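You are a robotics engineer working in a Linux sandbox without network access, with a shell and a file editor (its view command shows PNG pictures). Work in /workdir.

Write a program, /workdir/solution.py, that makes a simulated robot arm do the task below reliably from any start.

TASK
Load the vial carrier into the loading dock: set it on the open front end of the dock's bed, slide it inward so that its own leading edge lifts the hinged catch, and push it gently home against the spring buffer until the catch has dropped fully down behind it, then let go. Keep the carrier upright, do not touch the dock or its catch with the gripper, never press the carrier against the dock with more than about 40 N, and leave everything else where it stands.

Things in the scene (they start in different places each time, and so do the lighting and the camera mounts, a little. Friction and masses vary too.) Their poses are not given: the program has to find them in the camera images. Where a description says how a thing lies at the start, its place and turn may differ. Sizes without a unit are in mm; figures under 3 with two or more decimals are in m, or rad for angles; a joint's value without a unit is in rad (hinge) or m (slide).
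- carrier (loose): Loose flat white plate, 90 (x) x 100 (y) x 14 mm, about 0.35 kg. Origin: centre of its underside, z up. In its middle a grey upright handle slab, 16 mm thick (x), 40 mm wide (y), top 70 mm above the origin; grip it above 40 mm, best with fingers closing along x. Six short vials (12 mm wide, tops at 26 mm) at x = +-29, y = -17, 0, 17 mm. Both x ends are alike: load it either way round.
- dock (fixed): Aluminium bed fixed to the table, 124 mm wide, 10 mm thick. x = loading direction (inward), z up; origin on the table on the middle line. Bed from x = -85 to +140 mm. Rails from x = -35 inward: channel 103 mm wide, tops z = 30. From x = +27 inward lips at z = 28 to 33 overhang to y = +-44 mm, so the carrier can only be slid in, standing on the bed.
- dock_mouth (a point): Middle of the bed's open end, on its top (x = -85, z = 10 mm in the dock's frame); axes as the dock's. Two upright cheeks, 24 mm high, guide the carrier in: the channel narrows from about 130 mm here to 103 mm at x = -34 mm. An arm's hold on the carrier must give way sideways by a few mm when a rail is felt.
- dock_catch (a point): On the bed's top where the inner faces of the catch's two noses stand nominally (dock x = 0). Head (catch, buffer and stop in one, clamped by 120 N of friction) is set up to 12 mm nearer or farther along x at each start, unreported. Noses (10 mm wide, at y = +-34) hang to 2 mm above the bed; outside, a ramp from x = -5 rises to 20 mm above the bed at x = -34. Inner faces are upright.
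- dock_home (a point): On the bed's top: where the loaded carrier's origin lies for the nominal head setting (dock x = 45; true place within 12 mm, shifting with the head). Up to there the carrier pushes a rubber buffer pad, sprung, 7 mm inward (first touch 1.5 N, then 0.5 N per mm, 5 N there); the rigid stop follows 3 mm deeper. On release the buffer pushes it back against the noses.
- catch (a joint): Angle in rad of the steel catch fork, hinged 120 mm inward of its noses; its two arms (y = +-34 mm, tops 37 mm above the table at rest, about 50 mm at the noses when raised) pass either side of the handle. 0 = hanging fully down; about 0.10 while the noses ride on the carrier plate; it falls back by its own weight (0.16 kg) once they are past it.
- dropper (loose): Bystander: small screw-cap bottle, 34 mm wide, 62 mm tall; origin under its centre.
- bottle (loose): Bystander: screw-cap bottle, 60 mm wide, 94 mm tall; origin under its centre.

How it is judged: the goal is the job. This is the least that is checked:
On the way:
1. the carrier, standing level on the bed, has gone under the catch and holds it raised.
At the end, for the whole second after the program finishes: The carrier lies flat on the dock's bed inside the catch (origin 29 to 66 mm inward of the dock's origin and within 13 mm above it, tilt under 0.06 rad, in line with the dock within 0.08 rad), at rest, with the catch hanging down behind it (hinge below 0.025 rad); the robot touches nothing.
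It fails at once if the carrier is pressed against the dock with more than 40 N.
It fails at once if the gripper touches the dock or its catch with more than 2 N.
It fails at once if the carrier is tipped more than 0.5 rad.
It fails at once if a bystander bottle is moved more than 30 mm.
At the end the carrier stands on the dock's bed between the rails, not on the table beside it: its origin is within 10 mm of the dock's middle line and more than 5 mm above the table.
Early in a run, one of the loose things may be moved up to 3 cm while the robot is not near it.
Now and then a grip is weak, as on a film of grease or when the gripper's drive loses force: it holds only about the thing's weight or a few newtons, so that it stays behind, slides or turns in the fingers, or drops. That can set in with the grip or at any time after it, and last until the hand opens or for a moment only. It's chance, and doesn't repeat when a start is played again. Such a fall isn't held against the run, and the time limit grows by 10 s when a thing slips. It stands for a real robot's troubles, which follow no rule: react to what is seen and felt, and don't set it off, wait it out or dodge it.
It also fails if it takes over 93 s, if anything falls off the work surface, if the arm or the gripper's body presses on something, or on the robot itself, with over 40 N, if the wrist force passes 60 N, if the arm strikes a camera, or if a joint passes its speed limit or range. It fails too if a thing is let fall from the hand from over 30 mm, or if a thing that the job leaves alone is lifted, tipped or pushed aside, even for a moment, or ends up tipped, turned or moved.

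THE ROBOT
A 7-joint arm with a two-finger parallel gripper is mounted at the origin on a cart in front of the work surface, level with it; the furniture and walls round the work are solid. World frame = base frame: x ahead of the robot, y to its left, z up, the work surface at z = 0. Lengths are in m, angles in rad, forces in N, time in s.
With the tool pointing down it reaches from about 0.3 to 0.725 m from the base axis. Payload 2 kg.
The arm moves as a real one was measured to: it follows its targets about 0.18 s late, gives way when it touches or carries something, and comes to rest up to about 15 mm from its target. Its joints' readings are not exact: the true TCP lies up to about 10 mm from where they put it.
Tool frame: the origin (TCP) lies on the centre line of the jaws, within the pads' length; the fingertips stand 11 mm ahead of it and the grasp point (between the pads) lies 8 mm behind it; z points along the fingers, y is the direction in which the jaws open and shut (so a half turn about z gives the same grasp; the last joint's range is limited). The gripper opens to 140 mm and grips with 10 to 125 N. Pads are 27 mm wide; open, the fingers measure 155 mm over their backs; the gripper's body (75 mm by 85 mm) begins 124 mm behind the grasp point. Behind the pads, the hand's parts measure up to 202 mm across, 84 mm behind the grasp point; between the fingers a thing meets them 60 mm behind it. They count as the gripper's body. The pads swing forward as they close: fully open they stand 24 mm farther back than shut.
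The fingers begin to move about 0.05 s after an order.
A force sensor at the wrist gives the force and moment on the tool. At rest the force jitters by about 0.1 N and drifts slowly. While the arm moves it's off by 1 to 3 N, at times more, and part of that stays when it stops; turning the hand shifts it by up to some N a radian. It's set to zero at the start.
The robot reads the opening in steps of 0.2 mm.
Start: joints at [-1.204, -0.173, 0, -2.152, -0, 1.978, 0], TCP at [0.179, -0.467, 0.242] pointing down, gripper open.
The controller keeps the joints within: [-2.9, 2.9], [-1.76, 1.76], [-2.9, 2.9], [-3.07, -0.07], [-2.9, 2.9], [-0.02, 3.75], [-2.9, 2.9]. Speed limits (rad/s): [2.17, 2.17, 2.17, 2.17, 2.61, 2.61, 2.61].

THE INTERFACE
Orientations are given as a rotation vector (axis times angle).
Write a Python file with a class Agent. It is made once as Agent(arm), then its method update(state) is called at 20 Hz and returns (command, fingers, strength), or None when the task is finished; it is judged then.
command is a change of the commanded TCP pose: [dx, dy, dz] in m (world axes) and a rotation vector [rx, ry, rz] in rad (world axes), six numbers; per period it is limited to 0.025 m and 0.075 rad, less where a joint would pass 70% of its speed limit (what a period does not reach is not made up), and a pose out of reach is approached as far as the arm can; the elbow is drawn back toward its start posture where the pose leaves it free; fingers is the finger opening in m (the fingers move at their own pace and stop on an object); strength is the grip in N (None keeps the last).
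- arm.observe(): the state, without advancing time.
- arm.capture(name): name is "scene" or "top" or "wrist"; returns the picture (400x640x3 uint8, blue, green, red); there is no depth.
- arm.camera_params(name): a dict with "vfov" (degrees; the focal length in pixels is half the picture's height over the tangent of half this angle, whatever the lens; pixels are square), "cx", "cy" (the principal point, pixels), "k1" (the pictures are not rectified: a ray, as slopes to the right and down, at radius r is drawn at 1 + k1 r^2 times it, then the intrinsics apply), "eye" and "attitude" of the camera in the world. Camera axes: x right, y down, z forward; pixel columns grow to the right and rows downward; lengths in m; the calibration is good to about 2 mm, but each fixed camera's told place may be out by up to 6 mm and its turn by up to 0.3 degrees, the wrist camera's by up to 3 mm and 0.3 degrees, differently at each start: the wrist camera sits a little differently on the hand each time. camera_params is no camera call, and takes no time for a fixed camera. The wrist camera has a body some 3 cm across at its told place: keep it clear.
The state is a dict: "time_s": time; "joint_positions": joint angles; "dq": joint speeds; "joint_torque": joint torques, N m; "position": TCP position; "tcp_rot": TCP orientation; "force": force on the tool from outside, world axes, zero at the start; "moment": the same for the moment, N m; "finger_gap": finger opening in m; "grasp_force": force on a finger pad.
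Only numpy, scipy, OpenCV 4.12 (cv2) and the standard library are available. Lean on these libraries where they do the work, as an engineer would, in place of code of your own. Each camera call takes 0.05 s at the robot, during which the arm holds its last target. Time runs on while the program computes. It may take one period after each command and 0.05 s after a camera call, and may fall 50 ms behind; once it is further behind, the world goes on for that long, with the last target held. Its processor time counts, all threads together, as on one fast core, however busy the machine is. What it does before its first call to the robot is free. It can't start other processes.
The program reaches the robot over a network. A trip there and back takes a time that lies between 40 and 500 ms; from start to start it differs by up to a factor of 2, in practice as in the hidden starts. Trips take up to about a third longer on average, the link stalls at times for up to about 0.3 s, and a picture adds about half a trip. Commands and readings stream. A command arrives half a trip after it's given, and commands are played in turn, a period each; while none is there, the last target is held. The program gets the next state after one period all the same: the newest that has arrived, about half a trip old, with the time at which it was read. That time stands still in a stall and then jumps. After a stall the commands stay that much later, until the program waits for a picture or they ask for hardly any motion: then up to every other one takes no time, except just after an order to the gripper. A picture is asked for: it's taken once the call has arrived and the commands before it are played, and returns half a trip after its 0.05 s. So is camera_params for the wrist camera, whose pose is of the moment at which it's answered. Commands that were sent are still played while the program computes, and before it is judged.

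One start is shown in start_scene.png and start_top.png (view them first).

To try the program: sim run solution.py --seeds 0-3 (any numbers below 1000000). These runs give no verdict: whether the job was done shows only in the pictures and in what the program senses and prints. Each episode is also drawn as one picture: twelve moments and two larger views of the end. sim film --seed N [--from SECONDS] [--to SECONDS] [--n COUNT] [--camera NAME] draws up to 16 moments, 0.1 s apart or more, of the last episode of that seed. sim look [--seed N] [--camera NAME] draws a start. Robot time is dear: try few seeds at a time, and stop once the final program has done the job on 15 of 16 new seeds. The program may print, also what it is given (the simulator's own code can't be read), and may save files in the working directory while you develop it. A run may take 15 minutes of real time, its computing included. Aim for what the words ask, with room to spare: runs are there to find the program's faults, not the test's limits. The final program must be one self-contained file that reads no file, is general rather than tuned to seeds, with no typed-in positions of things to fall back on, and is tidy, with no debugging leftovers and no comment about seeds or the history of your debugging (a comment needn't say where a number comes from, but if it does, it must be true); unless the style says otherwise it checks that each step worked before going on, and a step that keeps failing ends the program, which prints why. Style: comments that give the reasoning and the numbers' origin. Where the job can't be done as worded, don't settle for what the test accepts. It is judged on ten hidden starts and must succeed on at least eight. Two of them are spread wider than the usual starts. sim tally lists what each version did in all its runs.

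View /workdir/start_scene.png

View /workdir/start_top.png

```bash
cd /workdir; ls -la; sim --help; sim run --help; sim look --help; sim film --help; python3 -V; nproc
```

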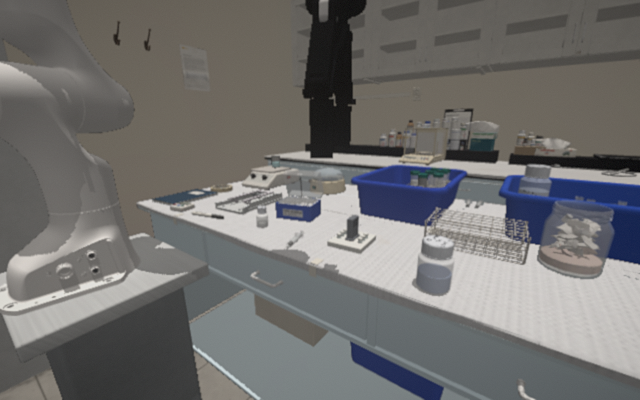

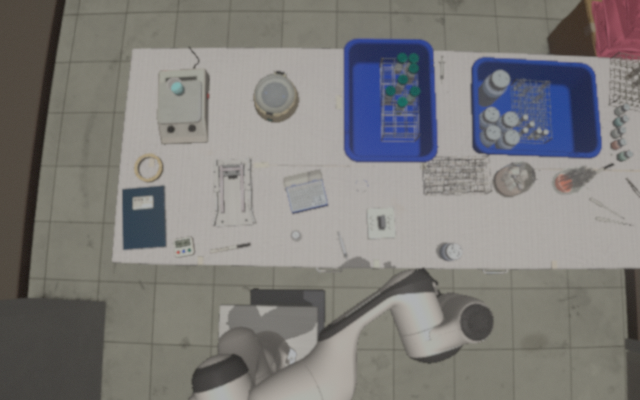

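```text
total 620
drwxr-xr-x  3 agent agent   4096 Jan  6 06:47 .
drwxr-xr-x 23 root  root    4096 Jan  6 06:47 ..
drwxr-xr-x  2 agent agent   4096 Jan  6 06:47 pics
-rw-r--r--  1 agent agent 326485 Jan  1  1970 start_scene.png
-rw-r--r--  1 agent agent 293926 Jan  1  1970 start_top.png
usage: sim [-h] {run,look,film,tally} ...

positional arguments:
  {run,look,film,tally}

options:
  -h, --help            show this help message and exit
usage: sim run [-h] [--seeds SEEDS] [--film] program

positional arguments:
  program

options:
  -h, --help     show this help message and exit
  --seeds SEEDS
  --film
usage: sim look [-h] [--seed SEED] [--camera CAMERA]

options:
  -h, --help       show this help message and exit
  --seed SEED
  --camera CAMERA
usage: sim film [-h] [--seed SEED] [--from START] [--to STOP] [--n N]
                [--camera CAMERA]

options:
  -h, --help       show this help message and exit
  --seed SEED
  --from START
  --to STOP
  --n N
  --camera CAMERA
Python 3.13.15
4
```

```bash
cd /workdir; for s in 0 1 2 3 4 5; do sim look --seed $s --camera top; done; sim look --seed 0 --camera wrist; sim look --seed 0; ls pics; sim tally
```

```text
picture: /workdir/pics/look_1.png
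picture: /workdir/pics/look_2.png
picture: /workdir/pics/look_3.png
picture: /workdir/pics/look_4.png
picture: /workdir/pics/look_5.png
picture: /workdir/pics/look_6.png
picture: /workdir/pics/look_7.png
picture: /workdir/pics/look_8.png
look_1.png
look_2.png
look_3.png
look_4.png
look_5.png
look_6.png
look_7.png
look_8.png
no runs yet
```

```bash
cd /workdir; python3 -c "
import cv2,numpy as np
I=[cv2.imread(f'pics/look_{i}.png') for i in range(1,9)]
print([i.shape for i in I])
I=[cv2.resize(i,(640,400)) for i in I]
cv2.imwrite('m.png',np.vstack([np.hstack(I[i:i+2]) for i in range(0,8,2)]))"
```

View /workdir/m.png

```text
[(400, 640, 3), (400, 640, 3), (400, 640, 3), (400, 640, 3), (400, 640, 3), (400, 640, 3), (400, 640, 3), (400, 640, 3)]
```

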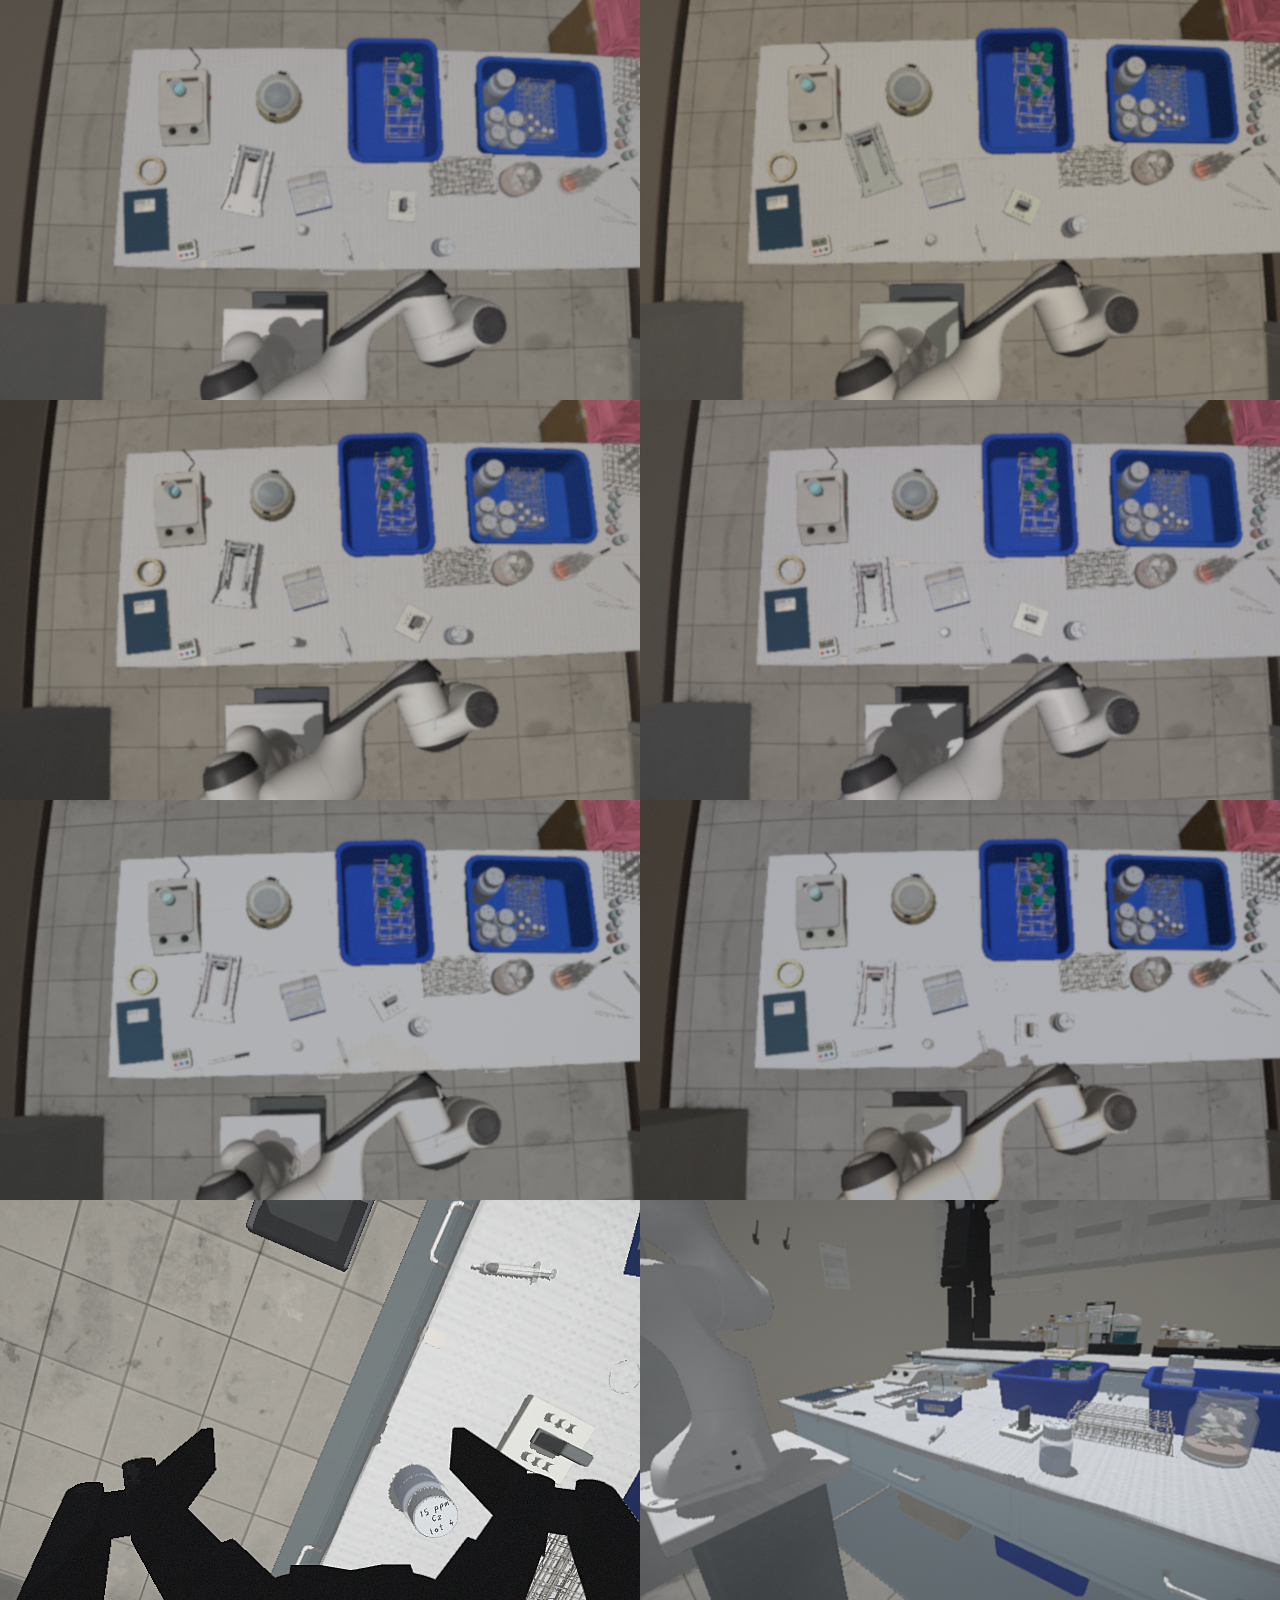

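```bash
cd /workdir; mkdir -p d; cat > probe0.py <<'E'
import numpy as np, cv2
class Agent:
    def __init__(s, arm):
        s.arm=arm
        print(arm.observe())
        for n in ("top","scene","wrist"): print(n, arm.camera_params(n))
    def update(s, st):
        print(st); return None
E
sim run probe0.py --seeds 0
```

```text
seed 0: ran (1.4 s)
  peaks (forces smoothed over 0.04 s; joint_speed as a share of its limit): {'wrist_N': 0.1, 'joint_speed': 0.0}
  printed:
    {'time_s': 0.0, 'joint_positions': array([-1.20400362e+00, -1.74514705e-01,  7.61861424e-06, -2.15089232e+00,
            2.77890153e-08,  1.97824296e+00,  6.65073789e-06]), 'dq': array([-0.00216116, -0.00040469, -0.00170493, -0.00047076,  0.00099565,
            0.00372903,  0.00022669]), 'joint_torque': array([ -0.05678384, -25.36205935,  -0.16104262,  23.65465109,
             0.64917508,   2.49427417,   0.15049605]), 'position': array([ 0.17946264, -0.46712399,  0.24312219]), 'tcp_rot': array([ 2.58844063e+00, -1.77846311e+00,  2.41302798e-03]), 'force': array([0., 0., 0.]), 'moment': array([-0.00316353, -0.00204629, -0.00475845]), 'grasp_force': 0.0, 'finger_gap': 0.14001}
    top {'vfov': 47.336445547196746, 'cx': 327.00515368497884, 'cy': 191.12616225979787, 'k1': -0.09889087034867955, 'eye': array([ 0.2883505 , -0.16991484,  1.4941035 ]), 'attitude': array([-2.13922436,  2.13328672, -0.17844445])}
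    scene {'vfov': 71.70299647917044, 'cx': 319.6288952420305, 'cy': 203.03097548405842, 'k1': -0.015552736924957655, 'eye': array([-0.14987243, -0.68348738,  0.28295044]), 'attitude': array([-1.682836  ,  0.8883471 , -0.62423115])}
    wrist {'vfov': 59.14086311737514, 'cx': 320.91188224886764, 'cy': 203.09034282823532, 'k1': -0.01812644643961984, 'eye': array([ 0.14931759, -0.40608551,  0.45590642]), 'attitude': array([2.88964449, 0.53810959, 0.05453954])}
    {'time_s': 0.05, 'joint_positions': array([-1.20399792e+00, -1.74517309e-01, -7.91205445e-07, -2.15089623e+00,
            1.11530740e-06,  1.97825203e+00,  1.63488132e-06]), 'dq': array([-5.09224171e-04, -2.73872543e-03,  5.12654839e-05, -4.17191034e-04,
            3.18757986e-04,  1.48449859e-03,  7.78825451e-04]), 'joint_torque': array([  0.03582526, -25.34681035,  -0.21246713,  23.7176871 ,
             0.57721712,   2.44896345,   0.14462826]), 'position': array([ 0.17946244, -0.46712588,  0.24312244]), 'tcp_rot': array([ 2.58844044e+00, -1.77845917e+00,  2.42526155e-03]), 'force': array([0.11083138, 0.00621193, 0.01875917]), 'moment': array([ 0.01638403, -0.00730758, -0.00668448]), 'grasp_force': 0.0, 'finger_gap': 0.14001}
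1 run
```

```bash
cd /workdir; cat > t.py <<'E'
import numpy as np
from scipy.spatial.transform import Rotation as R
np.set_printoptions(precision=3,suppress=True)
Rt=R.from_rotvec([ 2.58844063e+00, -1.77846311e+00,  2.41302798e-03]); p=np.array([ 0.17946264, -0.46712399,  0.24312219])
Rc=R.from_rotvec([2.88964449, 0.53810959, 0.05453954]); e=np.array([ 0.14931759, -0.40608551,  0.45590642])
print(Rt.as_matrix()); print(Rt.inv().apply(e-p)); print((Rt.inv()*Rc).as_matrix())
Rc=R.from_rotvec([-2.13922436,  2.13328672, -0.17844445]); e=np.array([ 0.2883505 , -0.16991484,  1.4941035 ]);f=200/np.tan(np.radians(47.336/2))
for u,v in [(243,213),(255,148),(403,205),(443,247),(310,192),(302,230),(460,175),(280,97),(390,160),(185,145),(230,267)]:
    x=np.array([(u-327)/f,(v-191)/f]); x0=x.copy()
    for i in range(5): x=x0/(1-.0989*x@x)
    d=Rc.apply([*x,1]); print(u,v,e-d*e[2]/d[2])
E
python3 t.py
```

```text
[[ 0.359 -0.933  0.001]
 [-0.933 -0.359 -0.002]
 [ 0.002  0.    -1.   ]]
[-0.067  0.006 -0.213]
[[-0.001  0.979  0.202]
 [-1.    -0.001  0.   ]
 [ 0.001 -0.202  0.979]]
243 213 [0.462 0.105 0.   ]
255 148 [0.684 0.072 0.   ]
403 205 [ 0.491 -0.424  0.   ]
443 247 [ 0.352 -0.553  0.   ]
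310 192 [ 0.533 -0.116  0.   ]
302 230 [ 0.407 -0.091  0.   ]
460 175 [ 0.593 -0.62   0.   ]
280 97 [ 0.866 -0.009  0.   ]
390 160 [ 0.643 -0.384  0.   ]
185 145 [0.695 0.312 0.   ]
230 267 [0.285 0.142 0.   ]
```

```bash
cd /workdir; cat > probe1.py <<'E'
import numpy as np, cv2, pickle, time
from scipy.spatial.transform import Rotation as R
def down(yaw): return R.from_euler('z',yaw)*R.from_rotvec([np.pi,0,0])
class Agent:
    def __init__(s, arm):
        s.arm=arm; s.st=arm.observe(); s.p=s.st['position'].copy(); s.R=R.from_rotvec(s.st['tcp_rot'])
        s.g=s.run(); s.log=[]; s.pics=[]; s.f=0.14
    def update(s, st):
        s.st=st; s.log.append((dict(st),s.p.copy(),s.R.as_rotvec()))
        c=next(s.g,None)
        if c is None:
            pickle.dump((s.log,s.pics),open('d/p1_%d.pkl'%int(s.pics[0][2]['vfov']*1e4),'wb')); print(int(s.pics[0][2]['vfov']*1e4)); return None
        return c,s.f,40
    def move(s,p,yaw,v=0.25):
        p0=s.p.copy(); R0=s.R; rv=(down(yaw)*R0.inv()).as_rotvec()
        n=int(max(np.linalg.norm(p-p0)/v,np.linalg.norm(rv)/0.8,.4)*20*1.5)
        for i in range(1,n+1):
            t=i/n; t=t*t*(3-2*t)
            pn=p0+(p-p0)*t; Rn=R.from_rotvec(rv*t)*R0
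            c=np.r_[pn-s.p,(Rn*s.R.inv()).as_rotvec()]; s.p=pn; s.R=Rn
            yield c
        for i in range(20): yield np.zeros(6)
    def snap(s,n):
        im=s.arm.capture(n); s.pics.append((n,im,s.arm.camera_params(n),s.arm.observe()))
    def run(s):
        s.snap('top'); s.snap('scene'); s.snap('wrist')
        for p,y in [((.47,-.40,.2),-.7),((.45,-.38,.15),-1.57),((.53,.10,.2),-1.57),((.53,.10,.1),-1.57),((.46,.10,.1),-1.57),((.55,.10,.1),0),((.53,.10,.1),1.57)]:
            if p[1]>0 and s.p[1]<0: yield from s.move(np.array([.45,-.3,.2]),-1.57)
            yield from s.move(np.array(p),y); s.snap('wrist')
E
sim run probe1.py --seeds 0-1
```

```text
seed 0: ran (25.8 s)
  peaks (forces smoothed over 0.04 s; joint_speed as a share of its limit): {'wrist_N': 1.98, 'joint_speed': 0.31}
  printed:
    473364
seed 1: ran (26.17 s)
  peaks (forces smoothed over 0.04 s; joint_speed as a share of its limit): {'wrist_N': 1.99, 'joint_speed': 0.31}
  printed:
    473364
seed 0 drawn, picture: /workdir/pics/film_3_0.png
seed 1 drawn, picture: /workdir/pics/film_3_1.png
2 run
```

```bash
cd /workdir; cp d/p1_473364.pkl d/s1.pkl; cat > t.py <<'E'
import pickle,cv2,numpy as np
from scipy.spatial.transform import Rotation as R
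np.set_printoptions(precision=4,suppress=True,linewidth=170)
log,pics=pickle.load(open('d/s1.pkl','rb'))
I=[p[1] for p in pics[2:]]
cv2.imwrite('m.png',np.vstack([np.hstack(I[i:i+2]) for i in range(0,8,2)]))
for n,im,c,st in pics[2:]:
    Rt=R.from_rotvec(st['tcp_rot']);print(st['time_s'],st['position'],Rt.inv().apply(c['eye']-st['position']),(Rt.inv()*R.from_rotvec(c['attitude'])).as_rotvec(),c['cx'],c['vfov'])
for st,p,r in log[::6]:
    print('%.2f'%st['time_s'],p,(st['position']-p)*1e3,(R.from_rotvec(st['tcp_rot'])*R.from_rotvec(r).inv()).as_rotvec(),st['force'].round(1))
E
python3 t.py
```

View /workdir/m.png

```text
0.6417 [ 0.1795 -0.4671  0.2431] [-0.0674  0.0062 -0.2129] [-0.16    0.1593 -1.5663] 320.91188224886764 59.14086311737514
3.75 [ 0.4692 -0.3955  0.1995] [-0.0674  0.0062 -0.2129] [-0.16    0.1593 -1.5663] 320.91188224886764 59.14086311737514
6.6667 [ 0.4511 -0.3851  0.1491] [-0.0674  0.0062 -0.2129] [-0.16    0.1593 -1.5663] 320.91188224886764 59.14086311737514
12.025 [0.5236 0.0996 0.1993] [-0.0674  0.0063 -0.2129] [-0.16    0.1593 -1.5663] 320.91188224886764 59.14086311737514
13.925 [0.5296 0.1024 0.0963] [-0.0674  0.0062 -0.2129] [-0.16    0.1593 -1.5663] 320.91188224886764 59.14086311737514
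15.8333 [0.4641 0.0977 0.0985] [-0.0674  0.0062 -0.2129] [-0.16    0.1593 -1.5663] 320.91188224886764 59.14086311737514
20.0917 [0.5467 0.1035 0.1004] [-0.0674  0.0063 -0.2129] [-0.16    0.1593 -1.5663] 320.91188224886764 59.14086311737514
24.45 [0.5378 0.1061 0.0972] [-0.0674  0.0062 -0.2129] [-0.16    0.1593 -1.5663] 320.91188224886764 59.14086311737514
0.00 [ 0.1795 -0.4671  0.2431] [0. 0. 0.] [-0.  0. -0.] [0. 0. 0.]
0.94 [ 0.201  -0.4622  0.2399] [-21.2551  -4.8736   3.1945] [-0.0002  0.     -0.0367] [-0.7 -0.8 -0.3]
1.24 [ 0.2548 -0.4497  0.2319] [-54.2567  -8.8688  10.2823] [-0.0013  0.004  -0.0845] [-2.2  0.8 -0.1]
1.54 [ 0.3247 -0.4336  0.2216] [-72.859   -8.3404  11.0462] [-0.0065  0.0085 -0.0991] [-2.5  1.6 -0.3]
1.84 [ 0.3947 -0.4174  0.2112] [-73.2907  -6.5777  10.8623] [-0.0077  0.005  -0.0976] [-2.2  0.2 -0.6]
2.14 [ 0.4485 -0.405   0.2032] [-56.36     0.0364   8.6489] [ 0.0029 -0.006  -0.0756] [-4.6  1.5  0.3]
2.44 [ 0.47 -0.4   0.2 ] [-23.9687   6.3566   3.1793] [ 0.0063 -0.0137 -0.0275] [-3.8  1.2 -1.3]
2.74 [ 0.47 -0.4   0.2 ] [-0.4686  8.3282 -1.3892] [ 0.0056 -0.0182  0.0049] [-3.9  0.3 -1.3]
3.03 [ 0.47 -0.4   0.2 ] [-0.0259  5.686  -0.4278] [ 0.0031 -0.0182  0.0024] [-4.2 -0.5 -0.1]
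3.34 [ 0.47 -0.4   0.2 ] [-0.3681  5.0578 -0.3975] [ 0.0007 -0.016   0.002 ] [-4.3 -0.3 -0.3]
3.95 [ 0.4691 -0.3991  0.1979] [0.0863 3.5444 1.6119] [-0.0024 -0.0134  0.039 ] [-4.5  0.  -0.4]
4.25 [ 0.4654 -0.3954  0.1884] [ 2.6152 -1.469  10.3545] [-0.0042 -0.0107  0.1679] [-4.  -0.6  0.5]
4.55 [ 0.46  -0.39   0.175] [ 5.1007 -5.4966 17.1326] [0.0015 0.0001 0.2443] [-1.8  1.3 -0.7]
4.85 [ 0.4546 -0.3846  0.1616] [ 5.4846 -7.1983 15.6975] [0.0038 0.0084 0.2524] [-0.5 -0.9 -0.6]
5.15 [ 0.4509 -0.3809  0.1521] [ 4.7206 -7.5039  9.3219] [0.0028 0.0132 0.1911] [-1.  -0.9 -1.6]
5.45 [ 0.45 -0.38  0.15] [ 2.325  -5.6924  0.7342] [0.0012 0.0162 0.0707] [ 2. -1.  0.]
5.75 [ 0.45 -0.38  0.15] [ 1.3859 -4.9531 -1.5342] [-0.      0.0167  0.0267] [ 2.9 -1.2 -0.2]
6.05 [ 0.45 -0.38  0.15] [ 1.2449 -5.107  -0.8552] [-0.0011  0.0163  0.0224] [ 2.8 -1.1 -0.2]
6.35 [ 0.45 -0.38  0.15] [ 1.1233 -5.0996 -0.9327] [-0.0012  0.0167  0.0221] [ 2.9 -0.8 -0.2]
6.97 [ 0.45  -0.34   0.175] [  1.441  -43.8951 -25.2356] [-0.0019  0.0164  0.0216] [ 2.4 -1.9 -0.7]
7.27 [ 0.45 -0.3   0.2 ] [  8.6136 -48.6143 -26.6078] [-0.0091  0.0085  0.0226] [ 1.9 -0.1 -0.9]
7.57 [ 0.45 -0.3   0.2 ] [ 8.4528 -8.0824  3.7035] [-0.0172  0.0023  0.026 ] [3.  0.6 0.1]
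7.87 [ 0.45 -0.3   0.2 ] [ 3.1751 -5.2611  1.0436] [-0.0135  0.0086  0.0232] [ 3.  -0.9 -0.1]
8.18 [ 0.45 -0.3   0.2 ] [ 2.351  -5.7028  0.5912] [-0.013   0.0095  0.0217] [ 3.  -0.7 -0.2]
8.47 [ 0.4516 -0.2921  0.2   ] [  0.4049 -14.125    0.5917] [-0.013   0.0095  0.0205] [ 2.6 -1.1 -0. ]
8.77 [ 0.459  -0.2552  0.2   ] [ -4.2723 -43.7009  -0.8182] [-0.0104  0.0114  0.0206] [ 4.  -1.7 -0.7]
9.07 [ 0.4707 -0.1963  0.2   ] [ -6.0253 -64.0543  -1.6351] [-0.0054  0.0146  0.0229] [ 1.5 -2.5  0.1]
9.37 [ 0.485  -0.1249  0.2   ] [ -7.231  -72.2904  -0.3927] [-0.0038  0.0163  0.0265] [ 2.5 -1.2 -0.2]
9.67 [ 0.4999 -0.0505  0.2   ] [ -9.3907 -75.0218   0.0264] [-0.0051  0.0178  0.0296] [ 3.4 -1.2  1.1]
9.97 [0.5136 0.0178 0.2   ] [-12.1058 -80.1015  -0.1453] [-0.0067  0.0153  0.0268] [ 0.2 -0.3 -2. ]
10.27 [0.5241 0.0704 0.2   ] [-16.0932 -62.3346  -0.2143] [-0.0137  0.0071  0.0273] [ 1.1 -1.  -1.3]
10.57 [0.5296 0.098  0.2   ] [-15.9736 -35.9661   0.6599] [-0.01   -0.0001  0.0224] [ 2.7 -1.4 -0. ]
10.87 [0.53 0.1  0.2 ] [-9.1372 -5.6342 -0.4949] [ 0.0014 -0.0007  0.0176] [ 2.  -1.2 -0.3]
11.17 [0.53 0.1  0.2 ] [-6.6592 -0.4127 -1.0561] [ 0.0057 -0.0002  0.0141] [ 2.1 -0.9 -0.6]
11.47 [0.53 0.1  0.2 ] [-6.2936 -1.115  -0.7517] [ 0.0072 -0.0006  0.0123] [ 2.4 -1.1 -0.8]
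12.12 [0.53   0.1    0.1926] [-6.4429 -0.2835  6.6776] [ 0.0093 -0.0002  0.0128] [ 2.9 -1.2 -0.4]
12.43 [0.53   0.1    0.1259] [-4.7432  0.8878 66.3279] [0.0122 0.0027 0.0116] [ 2.1 -0.1  1.4]
12.72 [0.53 0.1  0.1 ] [-0.6491  2.1647 28.9193] [0.0167 0.0093 0.0095] [ 2.8 -1.6 -0.2]
13.03 [0.53 0.1  0.1 ] [-1.3546  2.7436 -3.7454] [0.0177 0.0188 0.0099] [ 3.5 -1.7 -0. ]
13.32 [0.53 0.1  0.1 ] [-0.5593  3.0955 -3.4697] [0.0162 0.016  0.0109] [ 2.8 -1.3 -0.3]
13.62 [0.53 0.1  0.1 ] [-0.4485  2.598  -3.598 ] [0.0145 0.0157 0.0107] [ 2.5 -1.1 -0.3]
14.22 [0.495 0.1   0.1  ] [34.4621  2.4548 -3.5627] [0.0127 0.0153 0.0113] [ 3.5 -0.7 -0.1]
14.53 [0.46 0.1  0.1 ] [41.9954  2.0129 -4.8589] [0.0028 0.0227 0.017 ] [ 3.6 -0.4  0.3]
14.83 [0.46 0.1  0.1 ] [ 7.2872 -0.329  -1.6824] [-0.0091  0.0179  0.0212] [ 1.3 -0.8 -0.8]
15.12 [0.46 0.1  0.1 ] [ 4.1638 -2.5535 -1.4135] [-0.0092  0.014   0.0182] [ 2.4 -0.9 -0.2]
15.43 [0.46 0.1  0.1 ] [ 4.1382 -2.5249 -1.5536] [-0.0085  0.0138  0.018 ] [ 2.9 -1.1 -0.1]
16.03 [0.4612 0.1    0.1   ] [ 2.8755 -2.2609 -1.5243] [-0.0079  0.0138 -0.0032] [ 2.8 -1.2 -0.3]
16.32 [0.4671 0.1    0.1   ] [-2.8921 -1.0963 -1.4259] [-0.008   0.0124 -0.1027] [ 2.8 -1.2 -0.3]
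16.63 [0.4768 0.1    0.1   ] [-11.4512  -0.3271  -1.1007] [-0.0069  0.0088 -0.1923] [ 2.2 -0.5 -0.5]
16.93 [0.489 0.1   0.1  ] [-20.8752  -1.3462   0.1643] [-0.0047  0.0038 -0.2689] [ 1.5 -0.6 -0.9]
17.23 [0.5027 0.1    0.1   ] [-22.8919  -0.7894   2.0085] [-0.0003 -0.0031 -0.2982] [-0.4 -0.6 -0.3]
17.53 [0.5165 0.1    0.1   ] [-21.9147   0.0434   1.2823] [ 0.0032 -0.0072 -0.307 ] [-2.4  1.2 -2.6]
17.82 [0.5294 0.1    0.1   ] [-19.6509   1.5062   0.9216] [ 0.0067 -0.0127 -0.2971] [-4.1 -0.5  0. ]
18.13 [0.54 0.1  0.1 ] [-16.8312   3.2053   0.8489] [ 0.0079 -0.0133 -0.2493] [-8.  -1.4 -0.5]
18.43 [0.5473 0.1    0.1   ] [-13.1646   4.7912   0.8463] [ 0.0084 -0.013  -0.1838] [-8.9 -2.1  0.4]
18.73 [0.55 0.1  0.1 ] [-7.9575  5.0572  0.6803] [ 0.0084 -0.0126 -0.0974] [-9.  -3.  -0.2]
19.03 [0.55 0.1  0.1 ] [-3.9522  5.1122  0.4383] [ 0.0082 -0.0121 -0.0336] [-9.2 -3.8 -0.3]
19.33 [0.55 0.1  0.1 ] [-3.5101  4.8178  0.4397] [ 0.0081 -0.0118 -0.0254] [-9.4 -3.7 -0.7]
19.63 [0.55 0.1  0.1 ] [-3.3891  4.1972  0.4592] [ 0.0079 -0.0118 -0.0248] [-8.9 -3.3 -0.2]
20.29 [0.5497 0.1    0.1   ] [-2.9837  3.4507  0.4519] [ 0.0079 -0.0117 -0.0462] [-9.  -3.5 -0.1]
20.59 [0.5484 0.1    0.1   ] [-1.7329  3.443   0.4346] [ 0.0083 -0.0113 -0.121 ] [-8.4 -3.9 -0.5]
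20.89 [0.5463 0.1    0.1   ] [0.2734 3.4167 0.3981] [ 0.0085 -0.0106 -0.1887] [-9.5 -5.5 -0.5]
21.19 [0.5436 0.1    0.1   ] [2.7742 3.3703 0.3354] [ 0.0086 -0.0098 -0.2369] [-9.8 -6.2  0.6]
21.49 [0.5405 0.1    0.1   ] [5.4323 3.8779 0.2638] [ 0.0086 -0.0088 -0.2639] [-11.4  -8.   -0.7]
21.79 [0.5374 0.1    0.1   ] [7.853  5.7149 0.1994] [ 0.0091 -0.0077 -0.2692] [-10.5  -8.9   0.2]
22.10 [0.5346 0.1    0.1   ] [10.0478  6.3068 -0.0889] [ 0.0096 -0.0063 -0.2477] [ -9.8 -12.9   0.8]
22.39 [0.5322 0.1    0.1   ] [10.3048  6.584  -1.6953] [ 0.0091 -0.0026 -0.2179] [ -9.4 -12.9  -0.8]
22.69 [0.5306 0.1    0.1   ] [ 9.9187  6.6411 -3.0105] [ 0.0083  0.0003 -0.1604] [ -8.1 -15.3   0.4]
22.99 [0.53 0.1  0.1 ] [ 8.7849  6.3188 -2.9276] [ 0.0079  0.0009 -0.0819] [ -7.9 -15.4  -0.5]
23.29 [0.53 0.1  0.1 ] [ 7.9166  6.1296 -2.7899] [ 0.0077  0.001  -0.0336] [ -6.7 -15.6  -0.2]
23.59 [0.53 0.1  0.1 ] [ 7.82    6.1131 -2.8208] [ 0.0077  0.0011 -0.0277] [ -6.3 -15.9  -0.2]
23.89 [0.53 0.1  0.1 ] [ 7.8173  6.1108 -2.8225] [ 0.0077  0.0011 -0.027 ] [ -6.6 -15.9  -0.5]
```

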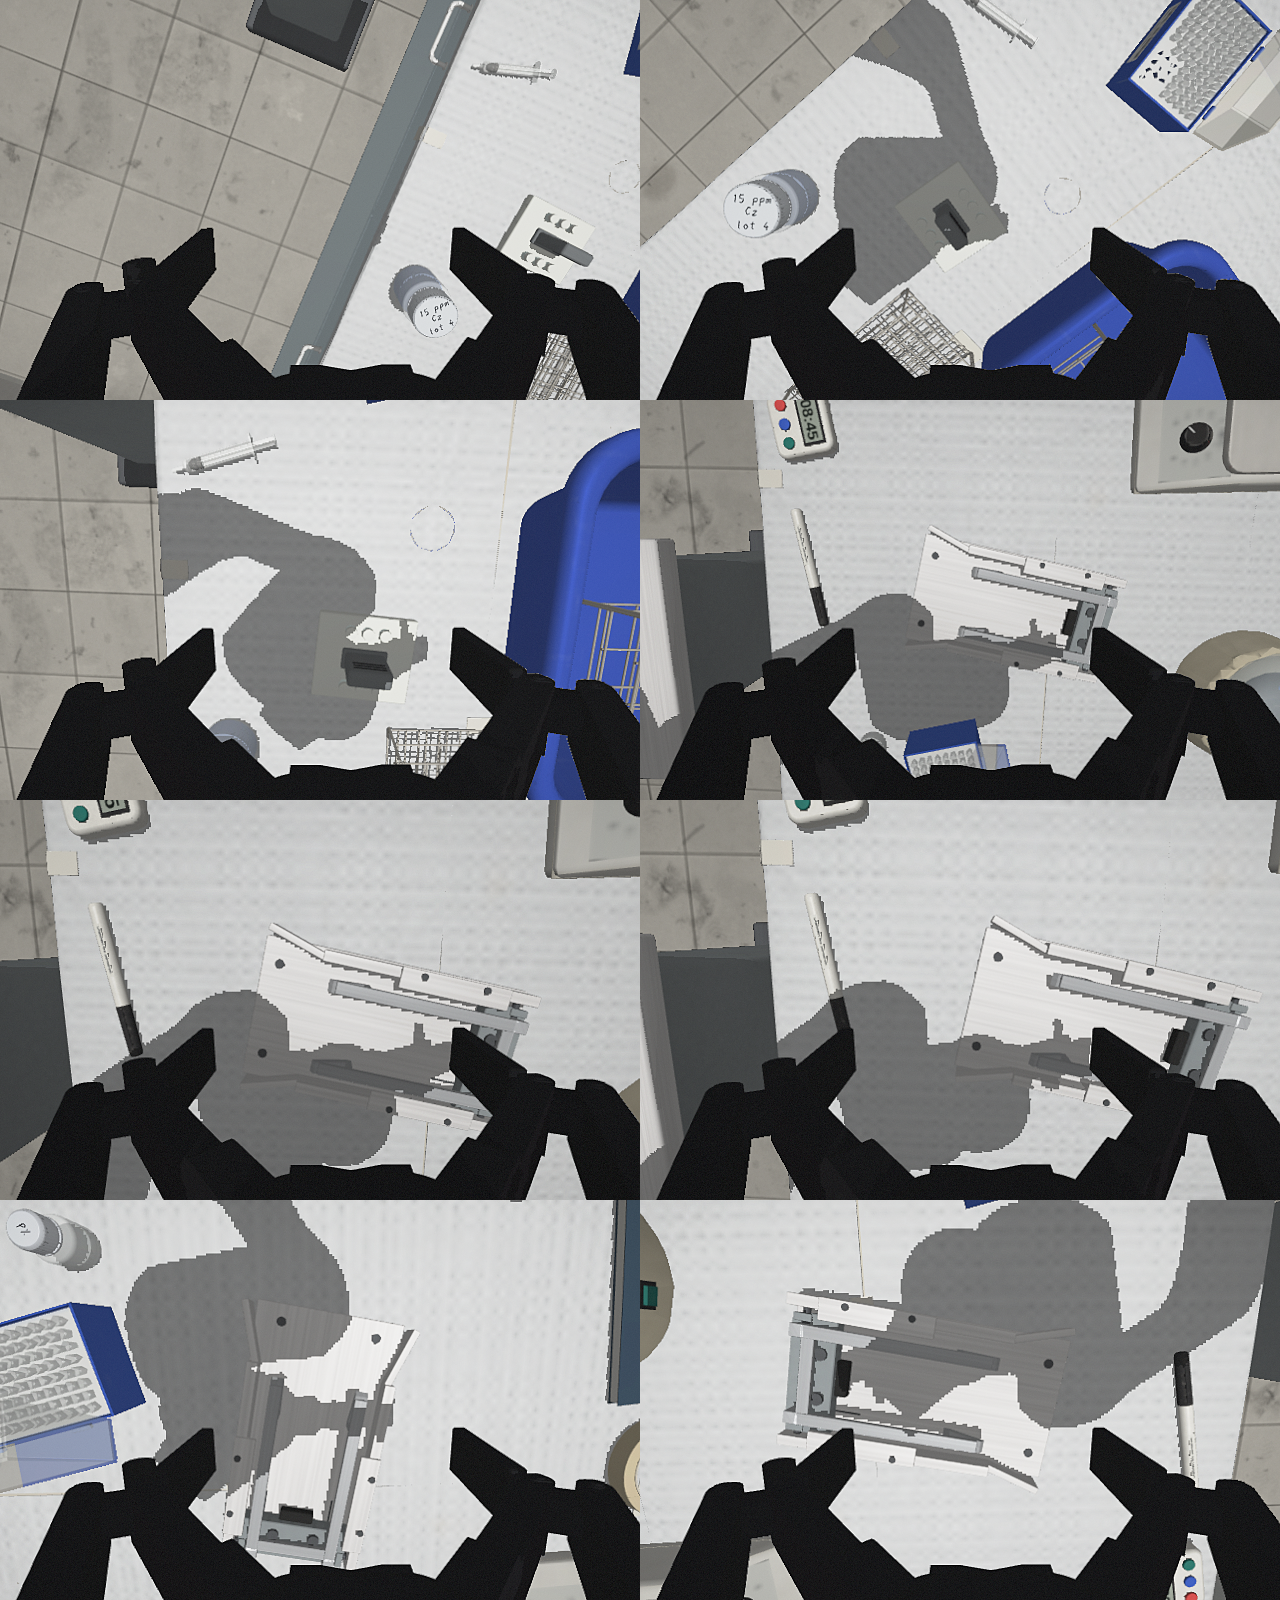

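```bash
cd /workdir; cat > t.py <<'E'
import pickle,cv2,numpy as np
log,pics=pickle.load(open('d/s1.pkl','rb'))
I=[p[1] for p in pics[2:]]
def z(i,x,y,w,h,k): return cv2.resize(i[y:y+h,x:x+w],None,fx=k,fy=k,interpolation=cv2.INTER_CUBIC)
cv2.imwrite('m.png',np.vstack([z(I[7],130,70,330,230,4),z(I[4],230,100,330,230,4)]))
a=z(I[2],290,190,150,130,4); b=z(I[0],480,170,150,130,4);c=z(I[1],240,150,150,130,4)
lab=cv2.cvtColor(a,cv2.COLOR_BGR2LAB)[...,2].astype(float)
ch=np.log((a[...,2]+1.)/(a[...,0]+1.))
d=cv2.cvtColor(np.clip(100+ch*1000,0,255).astype('u1'),cv2.COLOR_GRAY2BGR)
cv2.imwrite('m2.png',np.vstack([np.hstack([a,b]),np.hstack([c,d]),np.hstack([z(pics[0][1],210,135,100,87,6)[:520],z(pics[0][1],360,170,100,87,6)[:520]])]))
E
python3 t.py
```

View /workdir/m.png

View /workdir/m2.png

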